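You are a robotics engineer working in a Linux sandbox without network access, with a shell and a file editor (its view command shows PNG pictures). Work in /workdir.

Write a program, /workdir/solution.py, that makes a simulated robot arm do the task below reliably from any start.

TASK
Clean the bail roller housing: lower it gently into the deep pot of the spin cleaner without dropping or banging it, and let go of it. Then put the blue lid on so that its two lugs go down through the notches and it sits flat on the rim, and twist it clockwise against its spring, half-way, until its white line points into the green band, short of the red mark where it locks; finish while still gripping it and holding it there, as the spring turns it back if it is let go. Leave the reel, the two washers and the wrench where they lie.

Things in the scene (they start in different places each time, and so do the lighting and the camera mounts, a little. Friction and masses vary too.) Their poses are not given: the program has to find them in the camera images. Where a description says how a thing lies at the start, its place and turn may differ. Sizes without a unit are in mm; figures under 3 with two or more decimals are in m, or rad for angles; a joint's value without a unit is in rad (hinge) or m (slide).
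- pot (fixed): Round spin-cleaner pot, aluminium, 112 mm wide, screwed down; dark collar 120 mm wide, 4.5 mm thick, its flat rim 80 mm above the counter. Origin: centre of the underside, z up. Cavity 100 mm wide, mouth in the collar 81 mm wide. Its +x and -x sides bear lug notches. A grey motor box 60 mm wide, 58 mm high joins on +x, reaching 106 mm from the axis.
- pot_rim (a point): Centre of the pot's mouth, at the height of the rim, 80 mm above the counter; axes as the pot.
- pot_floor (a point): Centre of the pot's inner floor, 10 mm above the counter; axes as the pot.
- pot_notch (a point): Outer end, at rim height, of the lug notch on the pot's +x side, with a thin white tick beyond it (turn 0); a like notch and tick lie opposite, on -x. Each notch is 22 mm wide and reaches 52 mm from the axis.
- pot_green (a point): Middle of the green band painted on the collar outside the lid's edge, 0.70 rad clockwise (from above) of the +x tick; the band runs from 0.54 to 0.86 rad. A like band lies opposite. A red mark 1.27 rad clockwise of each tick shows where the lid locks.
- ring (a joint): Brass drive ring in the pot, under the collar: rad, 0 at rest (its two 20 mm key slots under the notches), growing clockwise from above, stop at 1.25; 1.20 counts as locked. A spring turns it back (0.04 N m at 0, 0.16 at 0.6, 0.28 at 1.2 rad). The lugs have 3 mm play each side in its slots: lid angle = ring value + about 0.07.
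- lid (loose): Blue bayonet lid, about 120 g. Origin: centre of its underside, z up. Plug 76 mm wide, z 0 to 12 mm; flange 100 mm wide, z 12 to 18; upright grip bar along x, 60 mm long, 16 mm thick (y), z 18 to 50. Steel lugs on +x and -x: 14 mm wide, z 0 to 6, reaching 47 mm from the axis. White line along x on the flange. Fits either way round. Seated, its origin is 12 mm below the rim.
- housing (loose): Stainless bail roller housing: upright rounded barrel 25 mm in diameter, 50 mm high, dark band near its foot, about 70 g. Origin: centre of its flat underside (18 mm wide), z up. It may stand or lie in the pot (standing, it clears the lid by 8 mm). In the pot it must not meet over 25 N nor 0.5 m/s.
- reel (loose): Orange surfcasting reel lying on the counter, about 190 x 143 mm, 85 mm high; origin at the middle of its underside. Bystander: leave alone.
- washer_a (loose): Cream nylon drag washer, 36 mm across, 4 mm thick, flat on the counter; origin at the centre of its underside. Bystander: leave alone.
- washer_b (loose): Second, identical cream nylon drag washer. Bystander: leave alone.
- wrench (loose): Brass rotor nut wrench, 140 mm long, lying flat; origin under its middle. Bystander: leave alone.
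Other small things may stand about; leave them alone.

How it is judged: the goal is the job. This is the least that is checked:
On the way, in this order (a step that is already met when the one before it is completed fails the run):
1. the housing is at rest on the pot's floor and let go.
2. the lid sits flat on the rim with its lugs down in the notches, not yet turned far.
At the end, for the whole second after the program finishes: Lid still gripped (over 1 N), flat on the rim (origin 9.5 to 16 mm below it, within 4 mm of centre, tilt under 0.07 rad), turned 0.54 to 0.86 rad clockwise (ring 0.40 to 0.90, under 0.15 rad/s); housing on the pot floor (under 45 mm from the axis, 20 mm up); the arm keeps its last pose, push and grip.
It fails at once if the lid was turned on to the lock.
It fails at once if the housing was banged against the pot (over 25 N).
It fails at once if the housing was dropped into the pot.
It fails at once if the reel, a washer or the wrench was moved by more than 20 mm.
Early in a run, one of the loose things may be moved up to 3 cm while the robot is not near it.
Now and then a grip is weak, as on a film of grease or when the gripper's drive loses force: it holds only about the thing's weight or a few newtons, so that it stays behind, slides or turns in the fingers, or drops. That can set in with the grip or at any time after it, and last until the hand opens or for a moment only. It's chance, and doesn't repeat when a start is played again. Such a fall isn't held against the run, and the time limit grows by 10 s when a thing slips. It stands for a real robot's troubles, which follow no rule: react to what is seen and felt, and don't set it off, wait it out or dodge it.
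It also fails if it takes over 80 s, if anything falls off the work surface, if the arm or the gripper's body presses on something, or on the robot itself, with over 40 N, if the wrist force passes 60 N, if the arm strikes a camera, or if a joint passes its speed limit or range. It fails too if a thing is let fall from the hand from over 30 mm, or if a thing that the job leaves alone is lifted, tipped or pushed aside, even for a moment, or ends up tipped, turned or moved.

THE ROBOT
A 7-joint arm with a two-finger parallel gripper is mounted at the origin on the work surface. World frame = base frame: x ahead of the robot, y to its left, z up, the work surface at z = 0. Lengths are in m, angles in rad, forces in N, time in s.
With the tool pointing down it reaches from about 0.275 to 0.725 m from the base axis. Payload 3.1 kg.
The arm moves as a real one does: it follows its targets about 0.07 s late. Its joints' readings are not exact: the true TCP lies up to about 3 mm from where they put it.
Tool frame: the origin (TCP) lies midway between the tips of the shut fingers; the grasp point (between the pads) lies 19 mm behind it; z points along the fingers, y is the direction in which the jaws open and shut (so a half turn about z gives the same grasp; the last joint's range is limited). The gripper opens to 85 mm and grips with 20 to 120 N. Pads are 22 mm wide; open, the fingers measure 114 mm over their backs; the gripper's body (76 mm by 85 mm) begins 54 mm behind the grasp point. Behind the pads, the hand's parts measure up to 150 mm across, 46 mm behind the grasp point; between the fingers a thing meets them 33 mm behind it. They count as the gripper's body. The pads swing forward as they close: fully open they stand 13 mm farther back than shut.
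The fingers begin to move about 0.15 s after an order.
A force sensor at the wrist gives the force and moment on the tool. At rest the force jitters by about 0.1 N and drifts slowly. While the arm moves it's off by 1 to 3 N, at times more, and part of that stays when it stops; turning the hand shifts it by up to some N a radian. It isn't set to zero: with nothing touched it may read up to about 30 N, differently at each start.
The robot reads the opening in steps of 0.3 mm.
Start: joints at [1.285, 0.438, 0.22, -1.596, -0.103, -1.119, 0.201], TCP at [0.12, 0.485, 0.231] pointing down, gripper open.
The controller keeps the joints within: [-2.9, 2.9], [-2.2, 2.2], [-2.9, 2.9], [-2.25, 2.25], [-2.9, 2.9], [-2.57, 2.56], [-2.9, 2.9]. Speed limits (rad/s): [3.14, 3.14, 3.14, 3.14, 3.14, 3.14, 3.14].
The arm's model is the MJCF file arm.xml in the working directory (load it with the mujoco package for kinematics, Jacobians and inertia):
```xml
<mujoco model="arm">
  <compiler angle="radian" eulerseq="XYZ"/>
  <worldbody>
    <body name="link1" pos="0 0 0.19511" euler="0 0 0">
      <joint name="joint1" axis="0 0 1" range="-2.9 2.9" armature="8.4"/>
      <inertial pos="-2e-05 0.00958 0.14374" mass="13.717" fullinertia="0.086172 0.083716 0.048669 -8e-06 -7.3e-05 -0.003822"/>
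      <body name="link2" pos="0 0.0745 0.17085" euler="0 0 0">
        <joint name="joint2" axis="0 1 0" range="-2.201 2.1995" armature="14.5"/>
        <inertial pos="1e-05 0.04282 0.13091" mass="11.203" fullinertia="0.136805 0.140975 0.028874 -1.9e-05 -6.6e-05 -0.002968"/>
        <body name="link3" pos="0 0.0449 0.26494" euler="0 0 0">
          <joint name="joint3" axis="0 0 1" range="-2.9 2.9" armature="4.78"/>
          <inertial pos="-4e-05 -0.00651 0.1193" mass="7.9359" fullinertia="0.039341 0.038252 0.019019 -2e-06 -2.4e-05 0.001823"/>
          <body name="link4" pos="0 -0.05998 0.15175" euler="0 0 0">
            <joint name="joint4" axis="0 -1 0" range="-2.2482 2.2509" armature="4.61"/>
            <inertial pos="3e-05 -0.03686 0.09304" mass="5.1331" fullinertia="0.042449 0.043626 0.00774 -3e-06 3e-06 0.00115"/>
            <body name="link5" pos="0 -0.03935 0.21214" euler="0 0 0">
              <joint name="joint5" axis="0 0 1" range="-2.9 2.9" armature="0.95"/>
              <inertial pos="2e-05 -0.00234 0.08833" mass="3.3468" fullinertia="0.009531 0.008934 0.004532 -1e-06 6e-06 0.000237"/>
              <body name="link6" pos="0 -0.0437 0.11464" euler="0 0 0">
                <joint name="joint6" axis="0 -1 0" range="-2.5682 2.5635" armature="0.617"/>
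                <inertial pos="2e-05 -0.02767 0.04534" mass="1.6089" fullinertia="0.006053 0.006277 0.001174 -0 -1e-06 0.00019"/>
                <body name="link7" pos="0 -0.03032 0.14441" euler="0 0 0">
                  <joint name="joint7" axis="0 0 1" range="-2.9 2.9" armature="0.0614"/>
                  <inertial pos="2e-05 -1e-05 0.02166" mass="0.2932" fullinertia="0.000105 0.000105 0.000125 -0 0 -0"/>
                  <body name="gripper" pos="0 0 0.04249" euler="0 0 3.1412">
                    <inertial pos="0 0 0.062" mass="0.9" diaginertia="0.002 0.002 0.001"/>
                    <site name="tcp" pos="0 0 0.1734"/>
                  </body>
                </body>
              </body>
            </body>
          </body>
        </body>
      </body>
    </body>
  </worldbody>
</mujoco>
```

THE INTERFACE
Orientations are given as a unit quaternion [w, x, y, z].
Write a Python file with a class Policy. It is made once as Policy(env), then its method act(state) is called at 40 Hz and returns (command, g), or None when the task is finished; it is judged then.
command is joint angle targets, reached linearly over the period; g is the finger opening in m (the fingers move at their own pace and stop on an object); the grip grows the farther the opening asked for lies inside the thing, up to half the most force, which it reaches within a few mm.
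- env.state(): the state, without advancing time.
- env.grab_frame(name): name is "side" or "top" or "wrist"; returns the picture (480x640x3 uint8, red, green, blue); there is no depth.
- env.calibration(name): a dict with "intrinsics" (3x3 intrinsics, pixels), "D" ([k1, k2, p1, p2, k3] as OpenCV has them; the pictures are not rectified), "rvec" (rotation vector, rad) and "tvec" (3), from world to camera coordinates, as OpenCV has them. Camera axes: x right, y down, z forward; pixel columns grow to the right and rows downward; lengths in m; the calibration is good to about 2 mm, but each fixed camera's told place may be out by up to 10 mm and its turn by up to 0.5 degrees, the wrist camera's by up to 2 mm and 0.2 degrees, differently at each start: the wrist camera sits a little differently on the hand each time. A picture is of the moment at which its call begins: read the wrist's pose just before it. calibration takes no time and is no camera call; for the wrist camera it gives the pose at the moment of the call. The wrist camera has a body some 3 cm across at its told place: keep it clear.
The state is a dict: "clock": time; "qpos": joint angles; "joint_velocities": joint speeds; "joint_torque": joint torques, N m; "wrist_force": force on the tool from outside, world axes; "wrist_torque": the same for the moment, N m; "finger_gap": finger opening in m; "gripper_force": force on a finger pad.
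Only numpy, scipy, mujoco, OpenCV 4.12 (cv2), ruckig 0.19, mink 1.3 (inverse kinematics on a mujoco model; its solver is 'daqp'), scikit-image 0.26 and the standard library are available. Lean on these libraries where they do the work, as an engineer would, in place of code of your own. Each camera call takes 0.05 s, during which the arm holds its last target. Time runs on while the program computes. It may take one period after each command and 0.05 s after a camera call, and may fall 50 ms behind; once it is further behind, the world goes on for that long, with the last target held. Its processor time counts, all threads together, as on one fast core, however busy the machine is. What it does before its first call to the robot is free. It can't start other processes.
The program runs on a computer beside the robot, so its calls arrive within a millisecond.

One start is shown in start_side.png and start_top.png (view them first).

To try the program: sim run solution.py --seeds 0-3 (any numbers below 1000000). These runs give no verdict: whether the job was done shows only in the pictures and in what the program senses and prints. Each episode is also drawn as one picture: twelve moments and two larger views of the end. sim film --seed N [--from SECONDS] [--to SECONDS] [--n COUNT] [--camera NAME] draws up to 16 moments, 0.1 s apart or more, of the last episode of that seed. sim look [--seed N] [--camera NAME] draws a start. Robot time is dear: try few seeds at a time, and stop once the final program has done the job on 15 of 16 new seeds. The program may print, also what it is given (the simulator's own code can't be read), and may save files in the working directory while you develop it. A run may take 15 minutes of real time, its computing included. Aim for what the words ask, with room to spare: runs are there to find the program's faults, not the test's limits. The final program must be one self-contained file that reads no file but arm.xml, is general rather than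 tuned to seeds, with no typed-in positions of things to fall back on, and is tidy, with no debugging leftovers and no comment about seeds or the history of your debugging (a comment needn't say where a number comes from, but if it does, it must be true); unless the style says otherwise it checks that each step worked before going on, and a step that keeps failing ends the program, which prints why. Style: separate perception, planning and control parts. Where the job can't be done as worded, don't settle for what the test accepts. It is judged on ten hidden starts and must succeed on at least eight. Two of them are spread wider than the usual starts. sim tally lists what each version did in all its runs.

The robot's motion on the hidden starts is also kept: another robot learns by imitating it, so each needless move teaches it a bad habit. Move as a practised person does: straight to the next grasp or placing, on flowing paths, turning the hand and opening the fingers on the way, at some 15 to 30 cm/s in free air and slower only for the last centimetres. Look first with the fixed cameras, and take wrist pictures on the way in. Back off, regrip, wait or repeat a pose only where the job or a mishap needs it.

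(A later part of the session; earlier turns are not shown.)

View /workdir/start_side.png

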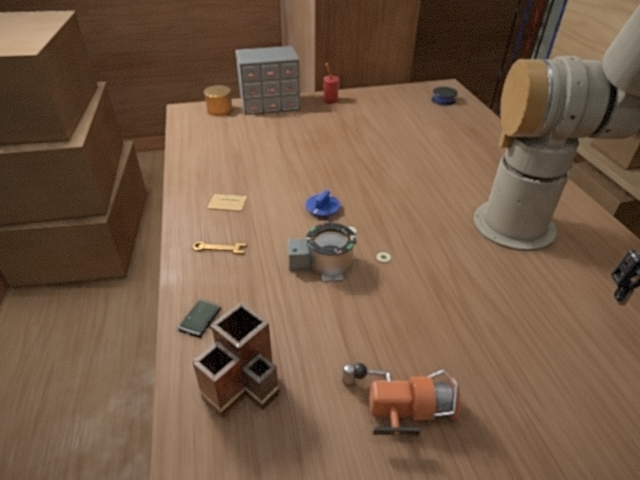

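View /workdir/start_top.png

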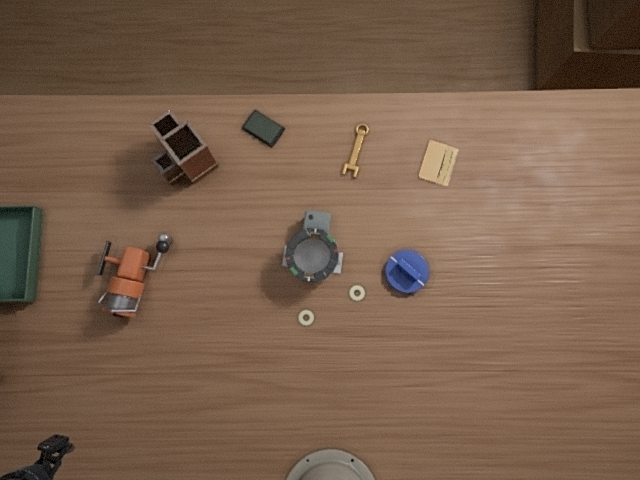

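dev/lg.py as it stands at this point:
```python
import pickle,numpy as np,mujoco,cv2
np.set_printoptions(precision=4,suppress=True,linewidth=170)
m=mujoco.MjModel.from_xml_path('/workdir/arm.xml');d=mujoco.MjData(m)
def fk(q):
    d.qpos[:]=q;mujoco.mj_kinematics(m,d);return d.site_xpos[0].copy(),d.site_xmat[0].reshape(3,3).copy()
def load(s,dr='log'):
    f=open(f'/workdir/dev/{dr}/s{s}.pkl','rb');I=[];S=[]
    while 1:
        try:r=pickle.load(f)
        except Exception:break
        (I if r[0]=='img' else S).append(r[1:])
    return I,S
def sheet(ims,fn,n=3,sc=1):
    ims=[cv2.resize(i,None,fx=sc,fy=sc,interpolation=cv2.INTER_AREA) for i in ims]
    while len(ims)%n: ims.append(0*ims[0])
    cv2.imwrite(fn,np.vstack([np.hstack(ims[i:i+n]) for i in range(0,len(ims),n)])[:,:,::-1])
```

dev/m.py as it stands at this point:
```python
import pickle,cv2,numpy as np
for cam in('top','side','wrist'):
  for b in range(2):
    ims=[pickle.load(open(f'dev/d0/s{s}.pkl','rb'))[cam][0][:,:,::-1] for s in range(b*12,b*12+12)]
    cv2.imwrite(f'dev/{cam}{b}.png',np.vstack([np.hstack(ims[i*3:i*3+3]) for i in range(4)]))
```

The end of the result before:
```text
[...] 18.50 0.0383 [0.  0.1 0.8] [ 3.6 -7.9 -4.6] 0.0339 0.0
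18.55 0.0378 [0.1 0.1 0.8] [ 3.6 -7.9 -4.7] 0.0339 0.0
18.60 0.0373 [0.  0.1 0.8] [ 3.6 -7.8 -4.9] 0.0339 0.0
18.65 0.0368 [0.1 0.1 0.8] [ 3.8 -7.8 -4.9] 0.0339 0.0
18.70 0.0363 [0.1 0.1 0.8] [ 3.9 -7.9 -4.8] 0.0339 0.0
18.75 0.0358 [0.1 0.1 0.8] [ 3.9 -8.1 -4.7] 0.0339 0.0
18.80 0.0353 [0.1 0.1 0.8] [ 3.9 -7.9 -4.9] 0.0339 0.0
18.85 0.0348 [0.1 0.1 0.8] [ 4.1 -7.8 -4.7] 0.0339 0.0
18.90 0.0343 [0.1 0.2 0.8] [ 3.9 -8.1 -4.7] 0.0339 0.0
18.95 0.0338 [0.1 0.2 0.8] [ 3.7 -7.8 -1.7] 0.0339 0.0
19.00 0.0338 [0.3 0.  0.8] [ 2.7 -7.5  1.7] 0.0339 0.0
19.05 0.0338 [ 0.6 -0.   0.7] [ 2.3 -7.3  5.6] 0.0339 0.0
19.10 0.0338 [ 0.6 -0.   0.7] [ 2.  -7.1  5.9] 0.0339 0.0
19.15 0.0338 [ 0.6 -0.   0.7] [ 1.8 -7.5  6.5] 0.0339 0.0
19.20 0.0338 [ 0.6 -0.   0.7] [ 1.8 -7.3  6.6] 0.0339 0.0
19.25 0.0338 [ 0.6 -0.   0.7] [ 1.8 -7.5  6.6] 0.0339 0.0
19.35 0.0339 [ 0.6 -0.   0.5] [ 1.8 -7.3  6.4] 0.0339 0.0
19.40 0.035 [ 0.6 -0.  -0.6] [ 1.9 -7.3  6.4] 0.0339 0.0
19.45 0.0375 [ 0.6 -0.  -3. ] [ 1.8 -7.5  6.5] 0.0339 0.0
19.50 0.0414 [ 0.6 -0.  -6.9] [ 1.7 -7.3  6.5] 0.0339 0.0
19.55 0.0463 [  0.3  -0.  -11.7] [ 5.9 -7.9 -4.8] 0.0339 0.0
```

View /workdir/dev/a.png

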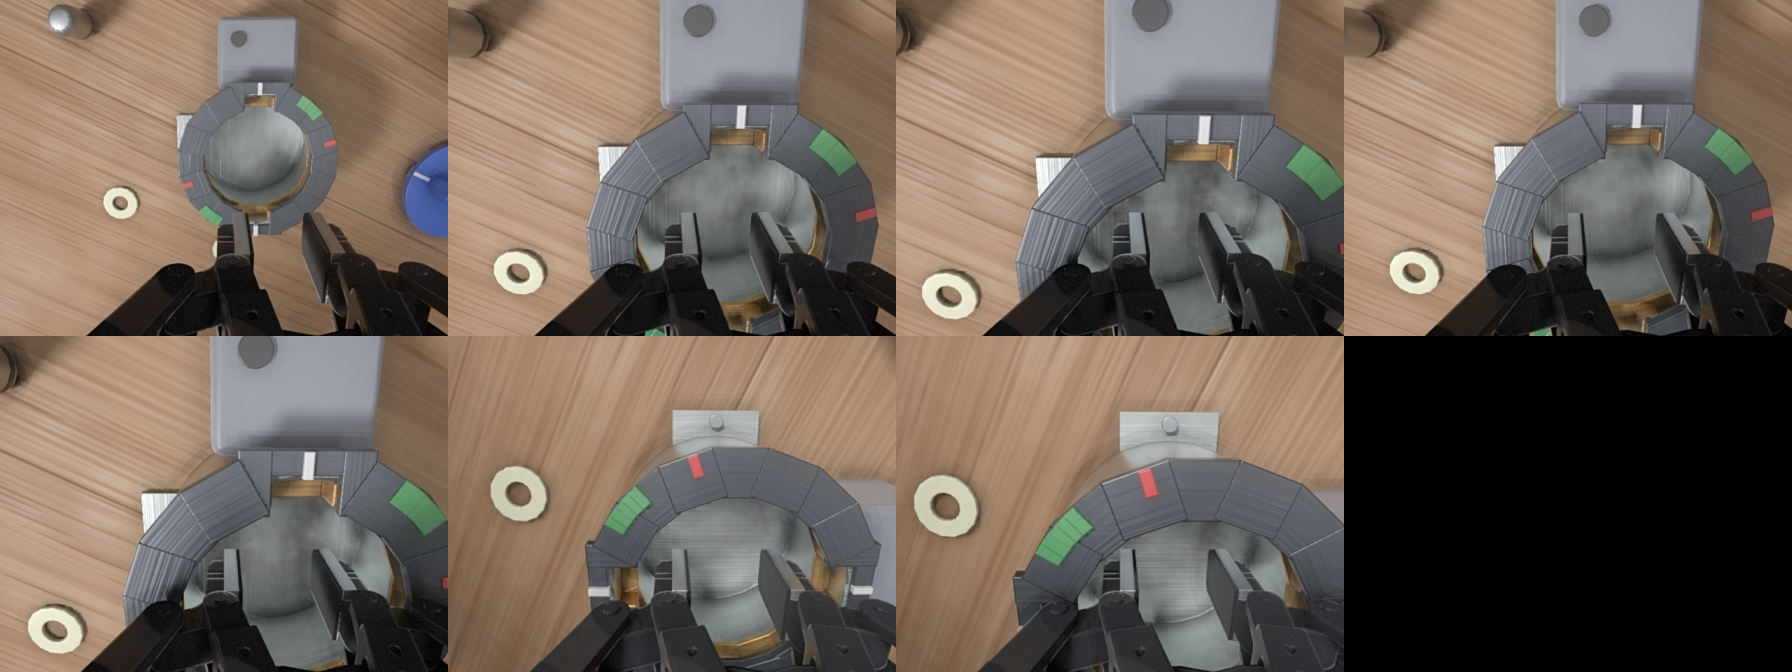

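```bash
cd /workdir/dev; python - <<'E'
import pickle,cv2,numpy as np
D=pickle.load(open('d0/s0.pkl','rb'))
def ray(c,uv):
    R=cv2.Rodrigues(c['rvec'])[0];C=-R.T@c['tvec']
    n=cv2.undistortPoints(np.array([[uv]],float),c['intrinsics'],c['D'])[0,0]
    r=R.T@np.r_[n,1];return C,r/np.linalg.norm(r)
for nm,a,b in(('knob',(128,232),(357,404)),('housing',(164,242),(359,363)),('holder',(178,130),(238,319)),('washer',(282,314),(395,270))):
    A=0;B=0
    for C,r in(ray(D['top'][1],a),ray(D['side'][1],b)):
        M=np.eye(3)-np.outer(r,r);A=A+M;B=B+M@C
    print(nm,np.linalg.solve(A,B).round(3))
import ruckig;print([x for x in dir(ruckig.Trajectory) if x[0]!='_'])
E
```

```text
knob [0.581 0.453 0.041]
housing [0.556 0.37  0.04 ]
holder [0.778 0.318 0.155]
washer [0.392 0.101 0.   ]
['at_time', 'degrees_of_freedom', 'duration', 'get_first_time_at_position', 'independent_min_durations', 'intermediate_durations', 'position_extrema', 'profiles']
```

```bash
cd /workdir; cat > solution.py <<'E'
"""Stand the bail roller housing in the spin cleaner, fit the lid and hold it half turned.

Parts: perception (pictures -> poses), planning (poses -> hand poses), control (hand poses ->
joint targets) and the task, which strings them together and checks every step.
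Units are m, rad, N and s. Yaw is anticlockwise from above.
"""
from collections import deque, namedtuple

import cv2
import mink
import mujoco
import numpy as np
import ruckig
from scipy import ndimage
from scipy.optimize import least_squares

cv2.setNumThreads(1)

DT = 0.025

# Sizes of the things.
RIM_Z = 0.080
FLOOR_Z = 0.010
MOUTH_RADIUS = 0.0405
MARK_RADIUS = 0.0558
MARK_TURNS = {"white": 0.0, "green": 0.70, "red": 1.27}    # clockwise from a notch
HOUSING_HEIGHT = 0.050
HOUSING_WIDTH = 0.025
FLANGE_RADIUS = 0.050
FLANGE_BOTTOM, FLANGE_TOP = 0.012, 0.018
BAR_WIDTH = 0.016
SEATED_Z = RIM_Z - FLANGE_BOTTOM

Pose = namedtuple("Pose", "xy z yaw")


def heading(angle):
    return np.stack([np.cos(angle), np.sin(angle)], axis=-1)


def bearing(vector):
    return float(np.arctan2(vector[1], vector[0]))


def rotate(xy, angle):
    c, s = np.cos(angle), np.sin(angle)
    return np.asarray(xy) @ np.array([[c, s], [-s, c]])


def nearest_turn(angle, near, period=np.pi):
    """The angle, give or take whole periods, that lies closest to `near`."""
    return near + (angle - near + period / 2) % period - period / 2


def at_height(xy, z):
    xy = np.asarray(xy)
    return np.concatenate([xy, np.broadcast_to(z, xy.shape[:-1])[..., None]], axis=-1)


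# ======================================================================================
# Perception
# ======================================================================================

class View:
    """A picture and the pose of its camera."""

    def __init__(self, image, calibration):
        self.image = image
        self.intrinsics = np.asarray(calibration["intrinsics"], float)
        self.distortion = np.asarray(calibration["D"], float)
        self.rvec = np.asarray(calibration["rvec"], float)
        self.tvec = np.asarray(calibration["tvec"], float)
        self.rotation = cv2.Rodrigues(self.rvec)[0]
        self.origin = -self.rotation.T @ self.tvec

    def project(self, points):
        pixels = cv2.projectPoints(points.reshape(-1, 1, 3), self.rvec, self.tvec,
                                   self.intrinsics, self.distortion)[0]
        return pixels.reshape(points.shape[:-1] + (2,))

    def slide(self, xy, z_from, z_to):
        """Where the lines of sight through points at one height cross another height."""
        ratio = (self.origin[2] - np.asarray(z_to)) / (self.origin[2] - z_from)
        return self.origin[:2] + (xy - self.origin[:2]) * ratio[..., None]


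class Plan:
    """A picture redrawn on a level plane, to scale: rows run along x and columns along y."""

    def __init__(self, view, centre, z, half_size, step):
        self.view, self.z, self.step = view, z, step
        self.corner = np.asarray(centre) - half_size
        rows, cols = np.round(2 * np.broadcast_to(half_size, 2) / step).astype(int) + 1
        to_world = np.array([[0, step, self.corner[0]], [step, 0, self.corner[1]], [0, 0, z]])
        to_camera = view.rotation @ to_world + np.outer(view.tvec, [0, 0, 1])
        u, v = cv2.initUndistortRectifyMap(view.intrinsics, view.distortion, None, to_camera.copy(),
                                           (1, 1), cv2.CV_32FC1)
        u, v = cv2.initUndistortRectifyMap(view.intrinsics, view.distortion, np.linalg.inv(to_camera),
                                           np.eye(3), (int(cols), int(rows)), cv2.CV_32FC1)
        height, width = view.image.shape[:2]
        self.seen = (u >= 0) & (u <= width - 1) & (v >= 0) & (v <= height - 1)
        self.rgb = cv2.remap(view.image, u, v, cv2.INTER_LINEAR,
                             borderMode=cv2.BORDER_REPLICATE).astype(np.float32)
        self.red, self.green, self.blue = cv2.split(self.rgb)

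    def xy(self, cells):
        return self.corner + np.asarray(cells) * self.step

    def sample(self, layer, xy):
        cells = np.moveaxis((xy - self.corner) / self.step, -1, 0)
        return ndimage.map_coordinates(layer, cells, order=1, mode="nearest")

    def distance(self, xy):
        rows, cols = np.ogrid[:self.seen.shape[0], :self.seen.shape[1]]
        offset = self.corner - xy
        return np.hypot(offset[0] + rows * self.step, offset[1] + cols * self.step)

    def blur(self, layer, sigma):
        return cv2.GaussianBlur(layer, (0, 0), sigma / self.step)

    def ring_mean(self, layer, inner, outer):
        n = int(outer / self.step) + 1
        radius = np.hypot(*np.ogrid[-n:n + 1, -n:n + 1]) * self.step
        kernel = ((radius >= inner) & (radius <= outer)).astype(np.float32)
        return cv2.filter2D(layer, -1, kernel / kernel.sum(), borderType=cv2.BORDER_REPLICATE)

    def peak(self, score):
        cell = np.unravel_index(np.argmax(score), score.shape)
        return self.xy(cell), float(score[cell])

    def blobs(self, mask, least_area, most_area):
        """Centres of the patches whose area lies in the given range."""
        _, _, stats, centres = cv2.connectedComponentsWithStats(mask.astype(np.uint8))
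        area = stats[1:, cv2.CC_STAT_AREA] * self.step ** 2
        return self.xy(centres[1:, ::-1][(area >= least_area) & (area <= most_area)])

    def brightness(self):
        return (self.red + self.green + self.blue) / 3

    def warmth(self):
        """About 0 on grey things and 0.5 on the wood, in light and in shadow."""
        return np.log((self.red + 6) / (self.blue + 6))

    def blueness(self):
        return (self.blue - self.red) / (self.blue + self.red + 30)

    def greenness(self):
        return self.green - np.maximum(self.red, self.blue)

    def redness(self):
        return self.red - self.green - 2 * np.abs(self.green - self.blue)


def counter_plan(view, z):
    """Plan of the part of the counter that the arm can reach."""
    return Plan(view, (0.46, 0.0), z, np.array([0.34, 0.62]), 0.002)


def in_reach(plan):
    radius = plan.distance(np.zeros(2))
    return plan.seen & (radius > 0.22) & (radius < 0.78)


def spot_pot(view):
    """Rough pose of the pot from overhead: a grey disc with two green bands opposite each other."""
    plan = counter_plan(view, RIM_Z)
    grey = ((np.abs(plan.warmth()) < 0.25) & in_reach(plan)).astype(np.float32)
    centre, share = plan.peak(plan.ring_mean(grey, 0.0, 0.060))
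    if share < 0.5:
        return None
    shifts = np.arange(-0.020, 0.021, 0.002)
    dx, dy, yaw = np.meshgrid(shifts, shifts, np.arange(0, np.pi, 0.04), indexing="ij")
    centres = centre + np.stack([dx, dy], axis=-1)
    score = 0
    for colour, layer in (("green", plan.greenness()), ("red", plan.redness())):
        layer = plan.blur(np.maximum(layer, 0), 0.003)
        arm = MARK_RADIUS * heading(yaw - MARK_TURNS[colour])
        score = score + np.sqrt(plan.sample(layer, centres + arm) * plan.sample(layer, centres - arm))
    best = np.unravel_index(np.argmax(score), score.shape)
    return Pose(centres[best], RIM_Z, yaw[best]) if score[best] > 4 else None


def measure_pot(view, guess):
    """Pose of the rim, from its painted marks, in a close view."""
    plan = Plan(view, guess.xy, RIM_Z, 0.095, 0.0006)
    darkest = np.minimum(np.minimum(plan.red, plan.green), plan.blue)
    thin = cv2.morphologyEx(darkest, cv2.MORPH_TOPHAT, np.ones((11, 11), np.uint8))
    thin = cv2.morphologyEx(thin, cv2.MORPH_OPEN, np.ones((3, 3), np.uint8))
    found = {"green": plan.blobs(plan.seen & (plan.blur(plan.greenness(), 0.0006) > 17), 125e-6, 215e-6),
             "red": plan.blobs(plan.seen & (plan.blur(plan.redness(), 0.0006) > 25), 14e-6, 60e-6),
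             "white": plan.blobs(plan.seen & (thin > 35), 16e-6, 40e-6)}
    pairs = [(mark, side * MARK_RADIUS * np.exp(-1j * MARK_TURNS[colour]), complex(*xy))
             for mark, (colour, side) in enumerate((c, s) for c in found for s in (1, -1))
             for xy in found[colour]]
    if not pairs:
        return None
    marks, model, seen = map(np.array, zip(*pairs))

    # Every two pairings of a patch with a mark propose a pose; the one that explains most wins.
    best = np.zeros(len(marks), bool)
    for i, j in zip(*np.nonzero(marks[:, None] < marks[None, :])):
        turn = (seen[j] - seen[i]) / (model[j] - model[i])
        if abs(abs(turn) - 1) < 0.07 and abs(np.angle(turn * np.exp(-1j * guess.yaw))) < 0.25:
            agree = np.abs(seen - seen[i] - turn * (model - model[i])) < 0.002
            if agree.sum() > best.sum():
                best = agree
    if best.sum() < 3:
        return None
    terms = np.column_stack([np.ones(best.sum()), model[best]])
    centre, turn = np.linalg.lstsq(terms, seen[best], rcond=None)[0]
    z = view.origin[2] - (view.origin[2] - RIM_Z) / abs(turn)
    xy = view.slide(np.array([centre.real, centre.imag]), RIM_Z, z)
    print('  pot', best.sum(), xy.round(4), round(z, 4), round(np.angle(turn), 3))
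    return Pose(xy, z, nearest_turn(np.angle(turn), guess.yaw))


def line_yaw(plan, centre, near=0.0):
    """Direction of the white line on the lid's flange, and how well it stands out."""
    yaws = np.arange(0, 2 * np.pi, np.pi / 360)
    radii = np.linspace(0.035, 0.046, 8)[:, None, None]
    pale = plan.sample(np.minimum(plan.red, plan.blue), centre + radii * heading(yaws))
    beside = np.maximum(np.roll(pale, 14, axis=1), np.roll(pale, -14, axis=1))
    ridge = np.maximum(np.median(pale - beside, axis=0), 0)
    ridge = ndimage.gaussian_filter1d(ridge[:360] + ridge[360:], 3, mode="wrap")
    return nearest_turn(yaws[np.argmax(ridge)], near), ridge.max()


def spot_lid(plan, allowed=True):
    """Rough pose of the lid: a blue disc in a plan drawn at the height of its flange."""
    blue = ((plan.blueness() > 0.08) & plan.seen).astype(np.float32)
    centre, share = plan.peak(plan.ring_mean(blue, 0.0, FLANGE_RADIUS) * allowed)
    if share < 0.4:
        return None
    return Pose(centre, plan.z - FLANGE_TOP, line_yaw(plan, centre)[0])


def measure_lid(view, guess):
    """Pose of the lid, from the edge of its flange and its white line, in a close view."""
    rough = spot_lid(Plan(view, guess.xy, guess.z + FLANGE_TOP, 0.11, 0.002))
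    if rough is None:
        return None
    plan = Plan(view, rough.xy, guess.z + FLANGE_TOP, 0.075, 0.0005)
    blue = (plan.blur(plan.blueness(), 0.0005) > 0.06) & plan.seen
    contours = cv2.findContours(blue.astype(np.uint8), cv2.RETR_EXTERNAL, cv2.CHAIN_APPROX_NONE)[0]
    hull = cv2.convexHull(np.concatenate(contours))
    outline = np.concatenate(contours)[::3, 0]
    outline = outline[[cv2.pointPolygonTest(hull, (float(u), float(v)), True) < 2 for u, v in outline]]
    edge = plan.xy(outline[:, ::-1])
    outward = (edge - rough.xy) / np.linalg.norm(edge - rough.xy, axis=1, keepdims=True)
    # Where the camera sees the flange's side, the outline is its lower edge.
    lower = np.sum(outward * (view.origin[:2] - edge), axis=1) > 0
    edge_height = np.where(lower, FLANGE_BOTTOM, FLANGE_TOP)

    def misfit(p):
        return np.linalg.norm(view.slide(edge, plan.z, p[2] + edge_height) - p[:2], axis=1) - FLANGE_RADIUS

    fit = np.r_[rough.xy, guess.z]
    for scale in (0.002, 0.0004):
        fit = least_squares(misfit, fit, loss="cauchy", f_scale=scale, x_scale=0.01, max_nfev=15).x
    on_edge = np.abs(misfit(fit)) < 0.001
    sectors = np.unique(np.round(np.arctan2(*outward[on_edge].T) / 0.2))
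    plan = Plan(view, fit[:2], fit[2] + FLANGE_TOP, 0.05, 0.0005)
    yaw, contrast = line_yaw(plan, fit[:2], guess.yaw)
    print('  lid', fit.round(4), round(yaw, 3), round(contrast), len(sectors), on_edge.mean().round(2))
    if len(sectors) < 12 or contrast < 12:
        return None
    return Pose(fit[:2], fit[2], yaw)


def find_housing(plan, allowed):
    """Centre of the housing's top: a small bright grey spot with something warmer all round it."""
    warmth = plan.warmth()
    wood = np.median(warmth[::4, ::4])
    grey = np.clip(1 - warmth / wood, 0, 1) * (plan.blueness() < 0.12)
    level = plan.brightness() / np.median(plan.brightness()[::4, ::4])
    steel = (grey * np.clip((level - 0.35) / 0.35, 0, 1)).astype(np.float32)
    score = plan.ring_mean(steel, 0.0, 0.009) - 1.5 * plan.ring_mean(steel, 0.015, 0.026)
    centre, strength = plan.peak(np.where(allowed & plan.seen, score, 0))
    print('  housing', centre.round(4), round(strength, 2))
    if strength < 0.25:
        return None
    for _ in range(3):
        weight = np.maximum(steel - 0.55, 0) * (plan.distance(centre) < 0.013)
        if weight.any():
            centre = plan.xy(ndimage.center_of_mass(weight))
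    return centre


def spot_housing(view, pot):
    plan = counter_plan(view, HOUSING_HEIGHT)
    return find_housing(plan, in_reach(plan) & (plan.distance(pot.xy) > 0.07))


def measure_housing(view, guess, reach, z=HOUSING_HEIGHT):
    plan = Plan(view, guess, z, reach + 0.04, 0.001)
    return find_housing(plan, plan.distance(guess) < reach)


def neighbours(view, xy):
    """Overhead outline of whatever stands round a point, as offsets from it."""
    plan = Plan(view, xy, HOUSING_HEIGHT, 0.12, 0.002)
    warmth = plan.blur(plan.warmth(), 0.002)
    ratio = warmth / np.median(warmth)
    dark = plan.brightness() < 0.35 * np.median(plan.brightness())
    taken = ((ratio < 0.5) | (ratio > 1.6) | dark) & (plan.distance(xy) > 0.017)
    return plan.xy(np.argwhere(ndimage.binary_opening(taken, np.ones((2, 2))))) - xy


# ======================================================================================
# Planning
# ======================================================================================

HOUSING_GRIP_Z = 0.033      # fingertips above its foot; the knuckles then stay clear of the rim
LID_GRIP_Z = 0.027          # fingertips above the lid's underside
CLEAR_Z = 0.105             # above the reel and the pot
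ARCH = 0.035                # extra height that rounds off the corners of a transfer
WRIST_RANGE = 2.4           # largest turn of the hand from pointing away from the base


def wrist_can_turn(yaw, xy):
    return abs(yaw - bearing(xy)) < WRIST_RANGE


def pot_hand_yaw(pot):
    """Yaw along the notches that leaves the wrist most room for the twist."""
    return nearest_turn(pot.yaw, bearing(pot.xy) + MARK_TURNS["green"] / 2)


def housing_hand_yaw(xy, obstacles, preferred):
    """The yaw that keeps the fingers clear of the neighbours, as near the preferred one as may be."""
    def cost(yaw):
        local = np.abs(rotate(obstacles, -yaw))
        room = np.hypot(local[:, 0], np.maximum(local[:, 1] - 0.045, 0))
        return np.sum(np.maximum(1 - room / 0.04, 0) ** 2) + 0.5 * abs(yaw - preferred)

    return min((yaw for yaw in preferred + np.linspace(-1.6, 1.6, 41) if wrist_can_turn(yaw, xy)), key=cost)


def lid_hand_yaw(lid, preferred):
    yaw = nearest_turn(lid.yaw, preferred)
    return yaw if wrist_can_turn(yaw, lid.xy) else nearest_turn(lid.yaw, bearing(lid.xy))


def lid_in_hand(lid, hand):
    """The lid's pose relative to the hand."""
    return Pose(rotate(lid.xy - hand.xy, -hand.yaw), lid.z - hand.z, nearest_turn(lid.yaw - hand.yaw, 0.0))


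def hand_for_lid(lid, held):
    """The hand's pose that puts the held lid at the given pose."""
    yaw = lid.yaw - held.yaw
    return Pose(lid.xy - rotate(held.xy, yaw), lid.z - held.z, yaw)


def detour(start, goal):
    """A point to pass if the straight way runs too near the base, else None."""
    way = goal - start
    share = -start @ way / max(way @ way, 1e-9)
    nearest = start + share * way
    if 0.1 < share < 0.9 and np.linalg.norm(nearest) < 0.31:
        return 0.36 * heading(bearing(nearest))
    return None


# ======================================================================================
# Control
# ======================================================================================

class Axes:
    """Jerk-limited motion of some coordinates towards a goal that may change at any time."""

    def __init__(self, position, acceleration, jerk):
        n = len(position)
        self.generator = ruckig.Ruckig(n, DT)
        self.input, self.output = ruckig.InputParameter(n), ruckig.OutputParameter(n)
        self.input.synchronization = ruckig.Synchronization.Phase
        self.input.max_acceleration, self.input.max_jerk = acceleration, jerk
        self.reset(position)

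    @property
    def position(self):
        return np.array(self.input.current_position)

    def reset(self, position):
        self.input.current_position = self.input.target_position = list(position)
        self.input.current_velocity = self.input.current_acceleration = [0.0] * len(position)
        self.time_left = 0.0

    def go(self, goal, speeds, end_speeds=None):
        self.input.target_position, self.input.max_velocity = list(goal), list(speeds)
        self.input.target_velocity = list(end_speeds or [0.0] * len(goal))
        trajectory = ruckig.Trajectory(len(goal))
        self.generator.calculate(self.input, trajectory)
        self.trajectory, self.time_left = trajectory, trajectory.duration

    def step(self):
        if self.time_left > 0:
            self.time_left -= DT
            state = self.trajectory.at_time(self.trajectory.duration - self.time_left)
            self.input.current_position, self.input.current_velocity, self.input.current_acceleration = state


class Arm:
    """Moves the downward-pointing hand. Level and upright motions run apart, so that they can overlap."""

    def __init__(self):
        self.model = mujoco.MjModel.from_xml_path("arm.xml")
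        self.commanded = mink.Configuration(self.model)
        self.measured = mink.Configuration(self.model)
        self.tool_task = mink.FrameTask("tcp", "site", position_cost=1.0, orientation_cost=1.0)
        self.elbow_task = mink.PostureTask(self.model, cost=np.array([0, 0, 0.01, 0, 0, 0, 0]))
        self.limits = [mink.ConfigurationLimit(self.model),
                       mink.VelocityLimit(self.model, {f"joint{i}": 1.2 for i in range(1, 8)})]
        self.forces = deque(maxlen=8)
        self.level = self.height = None

    def sense(self, state):
        self.state = state
        self.forces.append(np.asarray(state["wrist_force"]))
        if self.level is None:
            self.commanded.update(state["qpos"])
            self.elbow_task.set_target(state["qpos"])
            hand = self.hand_pose(state)
            self.level = Axes([*hand.xy, hand.yaw], [0.7, 0.7, 4.0], [4.0, 4.0, 25.0])
            self.height = Axes([hand.z], [0.8], [6.0])
            self.opening = 0.085

    def hand_pose(self, state=None):
        """Where the joints' readings put the hand."""
        self.measured.update((state or self.state)["qpos"])
        tool = self.measured.get_transform_frame_to_world("tcp", "site").as_matrix()
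        near = self.goal.yaw if self.level else bearing(tool[:2, 3])
        return Pose(tool[:2, 3], tool[2, 3], nearest_turn(bearing(tool[:2, 0]), near, 2 * np.pi))

    @property
    def goal(self):
        """The pose that is being commanded at present."""
        x, y, yaw = self.level.position
        return Pose(np.array([x, y]), self.height.position[0], yaw)

    @property
    def gap(self):
        return self.state["finger_gap"]

    @property
    def force(self):
        return self.forces[-1]

    def steady_force(self):
        return np.median(self.forces, axis=0)

    def travel(self, xy, yaw, speed=0.30, turn_speed=1.5):
        way = np.abs(xy - self.goal.xy) + 1e-6
        axis_speed = speed * way.max() / np.linalg.norm(way)
        self.level.go([*xy, yaw], [axis_speed, axis_speed, turn_speed])

    def go_to_height(self, z, speed=0.22, end_speed=0.0):
        self.height.go([z], [speed], [end_speed])

    def command(self):
        self.level.step()
        self.height.step()
        goal = self.goal
        turn = mink.SO3.from_z_radians(goal.yaw) @ mink.SO3.from_x_radians(np.pi)
        self.tool_task.set_target(mink.SE3.from_rotation_and_translation(turn, np.r_[goal.xy, goal.z]))
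        for _ in range(2):
            velocity = mink.solve_ik(self.commanded, [self.tool_task, self.elbow_task], DT, "daqp",
                                     damping=1e-6, limits=self.limits)
            self.commanded.integrate_inplace(velocity, DT)
        return self.commanded.q.copy(), self.opening


# ======================================================================================
# Task
# ======================================================================================

class Mishap(Exception):
    """A step did not work."""


class Policy:
    """The steps are generators that yield once for every control period."""

    def __init__(self, env):
        self.env = env
        self.arm = Arm()
        self.held_width = None
        self.steps = self.job()

    def act(self, state):
        self.arm.sense(state)
        try:
            next(self.steps)
        except StopIteration:
            return None
        except Mishap as mishap:
            print(f"Giving up: {mishap}.")
            return None
        return self.arm.command()

    def job(self):
        top = self.look("top")
        self.pot = spot_pot(top)
        plan = counter_plan(top, FLANGE_TOP)
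        lid = spot_lid(plan, in_reach(plan))
        housing = spot_housing(top, self.pot)
        self.pot = self.pot._replace(yaw=pot_hand_yaw(self.pot))
        print(self.pot, lid, housing)
        yield from self.pick_housing(housing, neighbours(top, housing))
        yield from self.place_housing()
        yield from self.pick_lid(lid)
        yield from self.seat_lid()
        yield from self.twist_lid()

    # ---- building blocks ----

    def look(self, camera="wrist"):
        state, calibration = self.env.state(), self.env.calibration(camera)
        view = View(self.env.grab_frame(camera), calibration)
        view.hand = self.arm.hand_pose(state)
        print('look', camera, round(state['clock'], 2), view.hand)
        return view

    def until(self, done):
        while not done():
            if self.held_width and self.arm.gap < self.held_width - 0.004:
                raise Mishap("it slipped out of the fingers")
            yield

    def pause(self, seconds):
        end = self.arm.state["clock"] + seconds
        yield from self.until(lambda: self.arm.state["clock"] >= end - 1e-6)

    def transfer(self, xy, yaw, hang, opening=None):
        """Up, across and on the way down again, with a load reaching `hang` below the fingertips."""
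        arm = self.arm
        clear = CLEAR_Z + hang
        if arm.goal.z < clear + ARCH:
            arm.go_to_height(clear + ARCH)
            yield from self.until(lambda: arm.goal.z > clear - 0.03)
        if opening:
            arm.opening = opening
        via = detour(arm.goal.xy, xy)
        if via is not None:
            arm.travel(via, (arm.goal.yaw + yaw) / 2)
            yield from self.until(lambda: np.linalg.norm(arm.goal.xy - via) < 0.12)
        arm.travel(xy, yaw)
        if arm.goal.z > clear + ARCH:
            arm.go_to_height(clear + ARCH, (arm.goal.z - clear - ARCH) / max(arm.level.time_left - 0.4, 0.3))
        yield from self.until(lambda: arm.level.time_left < 0.45)
        arm.go_to_height(clear, 0.12)
        yield from self.until(lambda: arm.level.time_left < 0.2)

    def grasp(self, name, width):
        arm = self.arm
        arm.opening = width - 0.010
        yield from self.pause(0.25)
        end = arm.state["clock"] + 0.6
        yield from self.until(lambda: arm.state["gripper_force"] > 25 or arm.state["clock"] > end)
        print('grasp', arm.state['clock'], arm.gap, arm.state['gripper_force'])
        if abs(arm.gap - width) > 0.003:
            raise Mishap(f"the fingers did not close on the {name}")
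        self.held_width = width

    def touch_down(self, expected_z, speed, threshold, overrun=0.004):
        """Creep down until something pushes back; the height of the touch, or None."""
        arm = self.arm
        unloaded = arm.steady_force()
        arm.go_to_height(expected_z - overrun, speed)
        yield from self.until(lambda: arm.force[2] - unloaded[2] > threshold or arm.height.time_left <= 0)
        touched = arm.force[2] - unloaded[2] > threshold
        z = arm.hand_pose().z
        arm.height.reset([z])
        print('touch', arm.state['clock'], touched, round(z - expected_z, 4), (arm.force - unloaded).round(1))
        return z if touched else None

    # ---- the housing ----

    def pick_housing(self, xy, obstacles):
        arm = self.arm
        yaw = housing_hand_yaw(xy, obstacles, self.pot.yaw)
        yield from self.transfer(xy, yaw, 0.01, opening=0.046)
        xy = measure_housing(self.look(), xy, 0.055)
        arm.travel(xy, yaw)
        yield from self.until(lambda: arm.level.time_left < 0.3)
        arm.go_to_height(HOUSING_GRIP_Z, 0.12)
        yield from self.until(lambda: arm.goal.z < 0.075)
        xy = measure_housing(self.look(), xy, 0.015)
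        arm.travel(xy, yaw)
        yield from self.until(lambda: arm.height.time_left < 0.05)
        yield from self.grasp("housing", HOUSING_WIDTH)
        self.look()
        self.grip_z = arm.hand_pose().z

    def place_housing(self):
        arm = self.arm
        yield from self.transfer(self.pot.xy, self.pot.yaw, HOUSING_GRIP_Z)
        self.pot = measure_pot(self.look(), self.pot)
        arm.travel(self.pot.xy, self.pot.yaw)
        yield from self.until(lambda: arm.level.time_left < 0.25)
        floor = self.grip_z + FLOOR_Z
        arm.go_to_height(floor + 0.005, 0.12, -0.008)
        yield from self.until(lambda: arm.height.time_left <= 0)
        yield from self.touch_down(floor, 0.008, 1.5)
        self.held_width = None
        arm.opening = HOUSING_WIDTH + 0.009
        yield from self.until(lambda: arm.gap > HOUSING_WIDTH + 0.005)
        arm.go_to_height(CLEAR_Z + ARCH + 0.01)
        yield from self.until(lambda: arm.goal.z > 0.08)
        self.look()

    # ---- the lid ----

    def pick_lid(self, lid):
        arm = self.arm
        yaw = lid_hand_yaw(lid, self.pot.yaw)
        yield from self.transfer(lid.xy, yaw, 0.01, opening=0.040)
        lid = measure_lid(self.look(), lid._replace(yaw=yaw))
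        arm.travel(lid.xy, lid.yaw)
        yield from self.until(lambda: arm.level.time_left < 0.3)
        arm.go_to_height(LID_GRIP_Z, 0.12)
        yield from self.until(lambda: arm.goal.z < 0.075)
        lid = measure_lid(self.look(), lid)
        arm.travel(lid.xy, lid.yaw)
        yield from self.until(lambda: arm.height.time_left < 0.05)
        yield from self.grasp("lid", BAR_WIDTH)
        view = self.look()
        self.held = lid_in_hand(measure_lid(view, lid), view.hand)
        print(self.held)

    def seat_lid(self):
        arm = self.arm
        seated = Pose(self.pot.xy, self.pot.z - FLANGE_BOTTOM, self.pot.yaw)
        hand = hand_for_lid(seated, self.held)
        yield from self.transfer(hand.xy, hand.yaw, LID_GRIP_Z)
        view = self.look()
        self.held = lid_in_hand(measure_lid(view, Pose(view.hand.xy, view.hand.z + self.held.z, view.hand.yaw)), view.hand)
        measure_pot(view, self.pot)
        print(self.held)
        hand = hand_for_lid(seated, self.held)
        arm.travel(hand.xy, hand.yaw)
        arm.go_to_height(hand.z + 0.018, 0.12, -0.015)
        yield from self.until(lambda: arm.height.time_left <= 0)
        print('err', arm.hand_pose().xy - hand.xy)
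        yield from self.touch_down(hand.z, 0.015, 3.0, 0.006)

    def twist_lid(self):
        arm = self.arm
        hand = hand_for_lid(Pose(self.pot.xy, 0, self.pot.yaw - MARK_TURNS["green"]), self.held)
        self.look()
        arm.travel(hand.xy, hand.yaw, turn_speed=0.7)
        yield from self.until(lambda: arm.level.time_left <= 0)
        yield from self.pause(0.5)
        view = self.look()
        print(lid_in_hand(measure_lid(view, Pose(view.hand.xy, view.hand.z + self.held.z, view.hand.yaw)), view.hand))
E
python - <<'E'
s=open('/workdir/solution.py').read()
a=s.index("        u, v = cv2.initUndistortRectifyMap(view.intrinsics, view.distortion, None");b=s.index("        u, v = cv2.initUndistortRectifyMap(view.intrinsics, view.distortion, np.linalg")
open('/workdir/solution.py','w').write(s[:a]+s[b:])
E
cat > dev/t0.py <<'E'
import sys,time;sys.path.insert(0,'/workdir');sys.path.insert(0,'/workdir/dev')
from lg import *
import solution as S
ims=[]
for s in range(24):
    D=pickle.load(open(f'dev/d0/s{s}.pkl','rb'));v=S.View(*D['top']);t=time.process_time()
    pot=S.spot_pot(v);pl=S.counter_plan(v,.018);lid=S.spot_lid(pl,S.in_reach(pl));h=S.spot_housing(v,pot)
    y=S.housing_hand_yaw(h,S.neighbours(v,h),S.pot_hand_yaw(pot));t=time.process_time()-t
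    print(s,pot.xy,round(S.pot_hand_yaw(pot),2),lid.xy,round(y,2),round(t,3))
    im=v.image.copy()
    for xy,z,a in((pot.xy,.08,pot.yaw),(lid.xy,.018,lid.yaw),(h,.05,y+np.pi/2)):
        p=v.project(S.at_height([xy+.07*S.heading(a),xy-.07*S.heading(a),xy],z)).round().astype(int)
        for q in p: cv2.circle(im,tuple(map(int,q)),2,(255,255,0),-1)
    ims.append(im[120:360,80:520])
sheet(ims,'dev/a.png',4)
E
python dev/t0.py
```

View /workdir/dev/a.png

```text
  housing [0.56  0.368] 0.7
0 [ 0.554 -0.01 ] -0.5 [ 0.548 -0.258] -0.9 0.146
  housing [0.58  0.146] 0.75
1 [ 0.554 -0.036] 0.44 [ 0.598 -0.238] 0.44 0.147
  housing [0.516 0.27 ] 0.63
2 [ 0.65  -0.038] -0.42 [ 0.524 -0.156] -0.42 0.17
  housing [0.494 0.188] 0.71
3 [0.576 0.006] 0.08 [ 0.6   -0.348] 0.08 0.175
  housing [ 0.626 -0.29 ] 0.73
4 [ 0.598 -0.092] 0.44 [0.576 0.286] 0.44 0.169
Traceback (most recent call last):
  File "/workdir/dev/t0.py", line 7, in <module>
    pot=S.spot_pot(v);pl=S.counter_plan(v,.018);lid=S.spot_lid(pl,S.in_reach(pl));h=S.spot_housing(v,pot)
                                                                                    ~~~~~~~~~~~~~~^^^^^^^
  File "/workdir/solution.py", line 289, in spot_housing
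    return find_housing(plan, in_reach(plan) & (plan.distance(pot.xy) > 0.07))
                                                              ^^^^^^
AttributeError: 'NoneType' object has no attribute 'xy'
```

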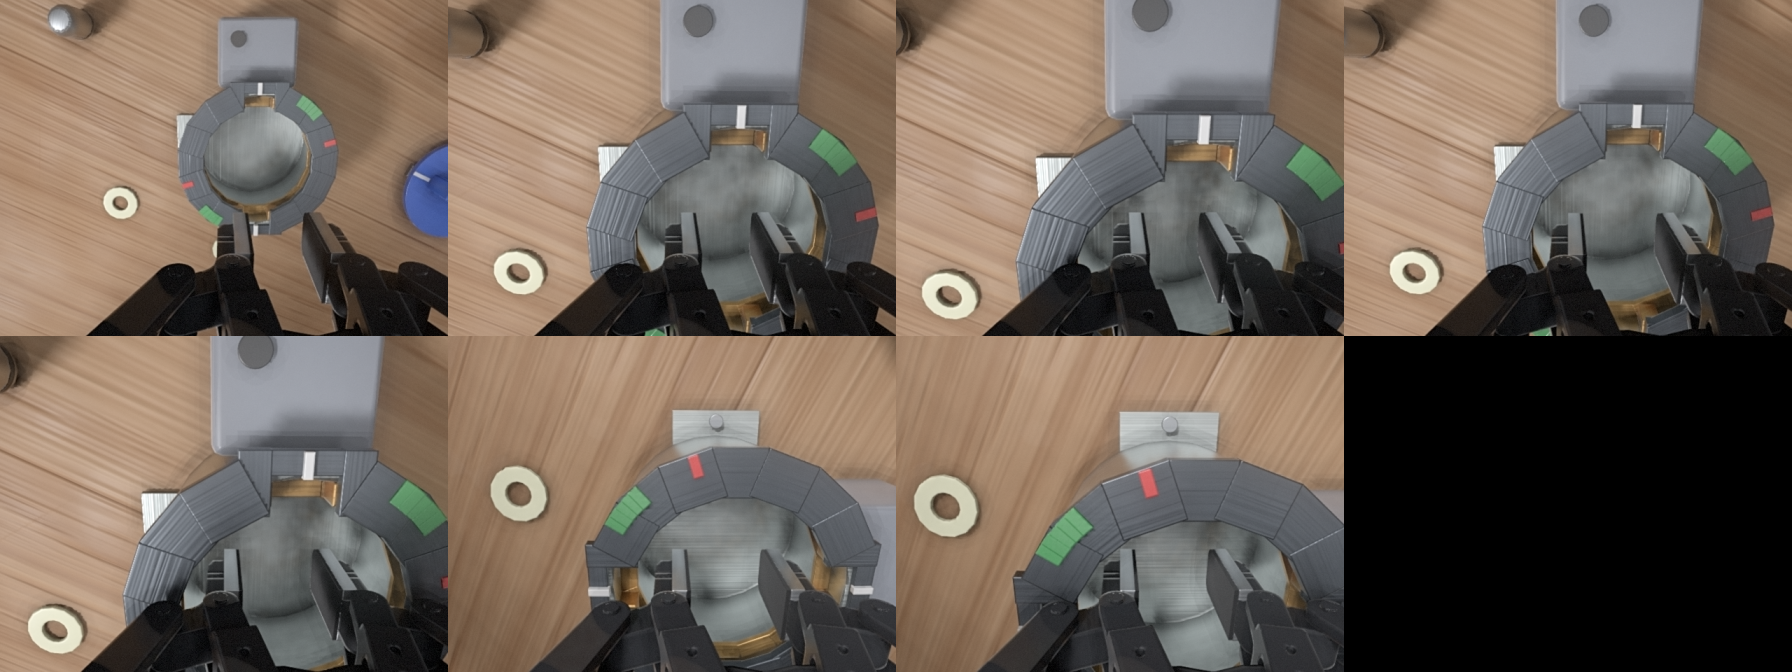

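```bash
cd /workdir; python - <<'E'
s=open('/workdir/solution.py').read()
a=s.index("    grey = ((np.abs(plan.warmth())");b=s.index("def measure_pot")
s=s[:a]+'''    green = plan.blur(plan.greenness(), 0.002) * in_reach(plan)
    peaks = np.argwhere((green == cv2.dilate(green, np.ones((11, 11), np.uint8))) & (green > 5))
    strength, points = green[tuple(peaks.T)], plan.xy(peaks)
    warmth = plan.warmth()
    collar = 0.050 * heading(np.linspace(0, 2 * np.pi, 24, endpoint=False))
    best, best_score = None, 0.0
    for i, j in combinations(range(len(points)), 2):
        centre, across = (points[i] + points[j]) / 2, points[i] - points[j]
        if abs(np.linalg.norm(across) - 2 * MARK_RADIUS) < 0.010:
            grey = np.mean(np.abs(plan.sample(warmth, centre + collar)) < 0.3)
            score = min(strength[i], strength[j]) * (grey - 0.5)
            if score > best_score:
                best, best_score = Pose(centre, RIM_Z, bearing(across) + MARK_TURNS["green"]), score
    print('  score', best_score)
    return best


'''+s[b:]
s=s.replace("namedtuple\n\n","namedtuple\nfrom itertools import combinations\n\n",1)
open('/workdir/solution.py','w').write(s)
E
python dev/t0.py | paste - - -
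```

View /workdir/dev/a.png

```text
  score 14.991710662841797	  housing [0.56  0.368] 0.7	0 [ 0.554 -0.01 ] -0.5 [ 0.548 -0.258] -0.9 0.145
  score 13.486584663391113	  housing [0.58  0.146] 0.75	1 [ 0.553 -0.036] 0.44 [ 0.598 -0.238] 0.44 0.115
  score 13.333108901977539	  housing [0.516 0.27 ] 0.63	2 [ 0.649 -0.038] -0.41 [ 0.524 -0.156] -0.41 0.119
  score 14.954511642456055	  housing [0.494 0.188] 0.71	3 [0.577 0.006] 0.08 [ 0.6   -0.348] 0.08 0.119
  score 14.141632080078125	  housing [ 0.626 -0.29 ] 0.73	4 [ 0.598 -0.092] 0.4 [0.576 0.286] 0.4 0.113
  score 14.268454551696777	  housing [ 0.412 -0.138] 0.75	5 [ 0.663 -0.028] -0.23 [0.374 0.286] -0.31 0.114
  score 13.53499698638916	  housing [ 0.504 -0.32 ] 0.7	6 [0.466 0.066] -0.11 [0.67  0.148] -0.11 0.113
  score 13.643044471740723	  housing [0.458 0.15 ] 0.7	7 [ 0.497 -0.01 ] -0.28 [ 0.556 -0.168] -0.28 0.115
  score 16.16107749938965	  housing [ 0.454 -0.202] 0.79	8 [0.451 0.164] 0.29 [0.682 0.144] 0.29 0.117
  score 15.367972373962402	  housing [ 0.358 -0.334] 0.72	9 [0.64  0.045] 0.27 [0.466 0.212] 0.27 0.119
  score 13.36428165435791	  housing [ 0.634 -0.264] 0.78	10 [ 0.611 -0.06 ] -0.36 [0.414 0.222] -0.36 0.114
  score 13.741418838500977	  housing [ 0.476 -0.198] 0.7	11 [ 0.626 -0.068] -0.46 [0.386 0.238] -0.46 0.117
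  score 13.7435941696167	  housing [0.558 0.12 ] 0.81	12 [ 0.508 -0.019] -0.33 [ 0.478 -0.192] -0.01 0.115
  score 12.47887897491455	  housing [0.526 0.24 ] 0.75	13 [0.665 0.043] -0.24 [ 0.688 -0.172] -0.24 0.115
  score 13.742531776428223	  housing [ 0.472 -0.172] 0.75	14 [ 0.634 -0.061] 0.35 [0.606 0.316] 0.35 0.117
  score 9.394401550292969	  housing [ 0.432 -0.268] 0.57	15 [0.475 0.005] -0.43 [0.504 0.326] -0.43 0.115
  score 12.623090744018555	  housing [0.638 0.294] 0.8	16 [0.464 0.032] -0.16 [ 0.486 -0.354] -0.16 0.114
  score 14.692052841186523	  housing [ 0.538 -0.32 ] 0.73	17 [0.582 0.006] -0.11 [0.378 0.346] -0.11 0.116
  score 15.02835750579834	  housing [ 0.542 -0.18 ] 0.73	18 [0.486 0.086] -0.42 [0.626 0.302] -0.42 0.117
  score 11.21331787109375	  housing [ 0.542 -0.22 ] 0.66	19 [0.65  0.062] -0.46 [0.58  0.256] -0.46 0.113
  score 15.073481559753418	  housing [ 0.604 -0.338] 0.69	20 [ 0.491 -0.005] 0.02 [0.576 0.116] 0.02 0.119
  score 8.811904907226562	  housing [ 0.554 -0.296] 0.69	21 [ 0.621 -0.003] -0.4 [0.576 0.236] -0.4 0.117
  score 13.708113670349121	  housing [ 0.434 -0.344] 0.82	22 [0.664 0.011] 0.16 [0.52  0.314] 0.16 0.127
  score 11.228720664978027	  housing [0.472 0.18 ] 0.85	23 [0.664 0.063] -0.38 [ 0.598 -0.268] -0.38 0.126
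```

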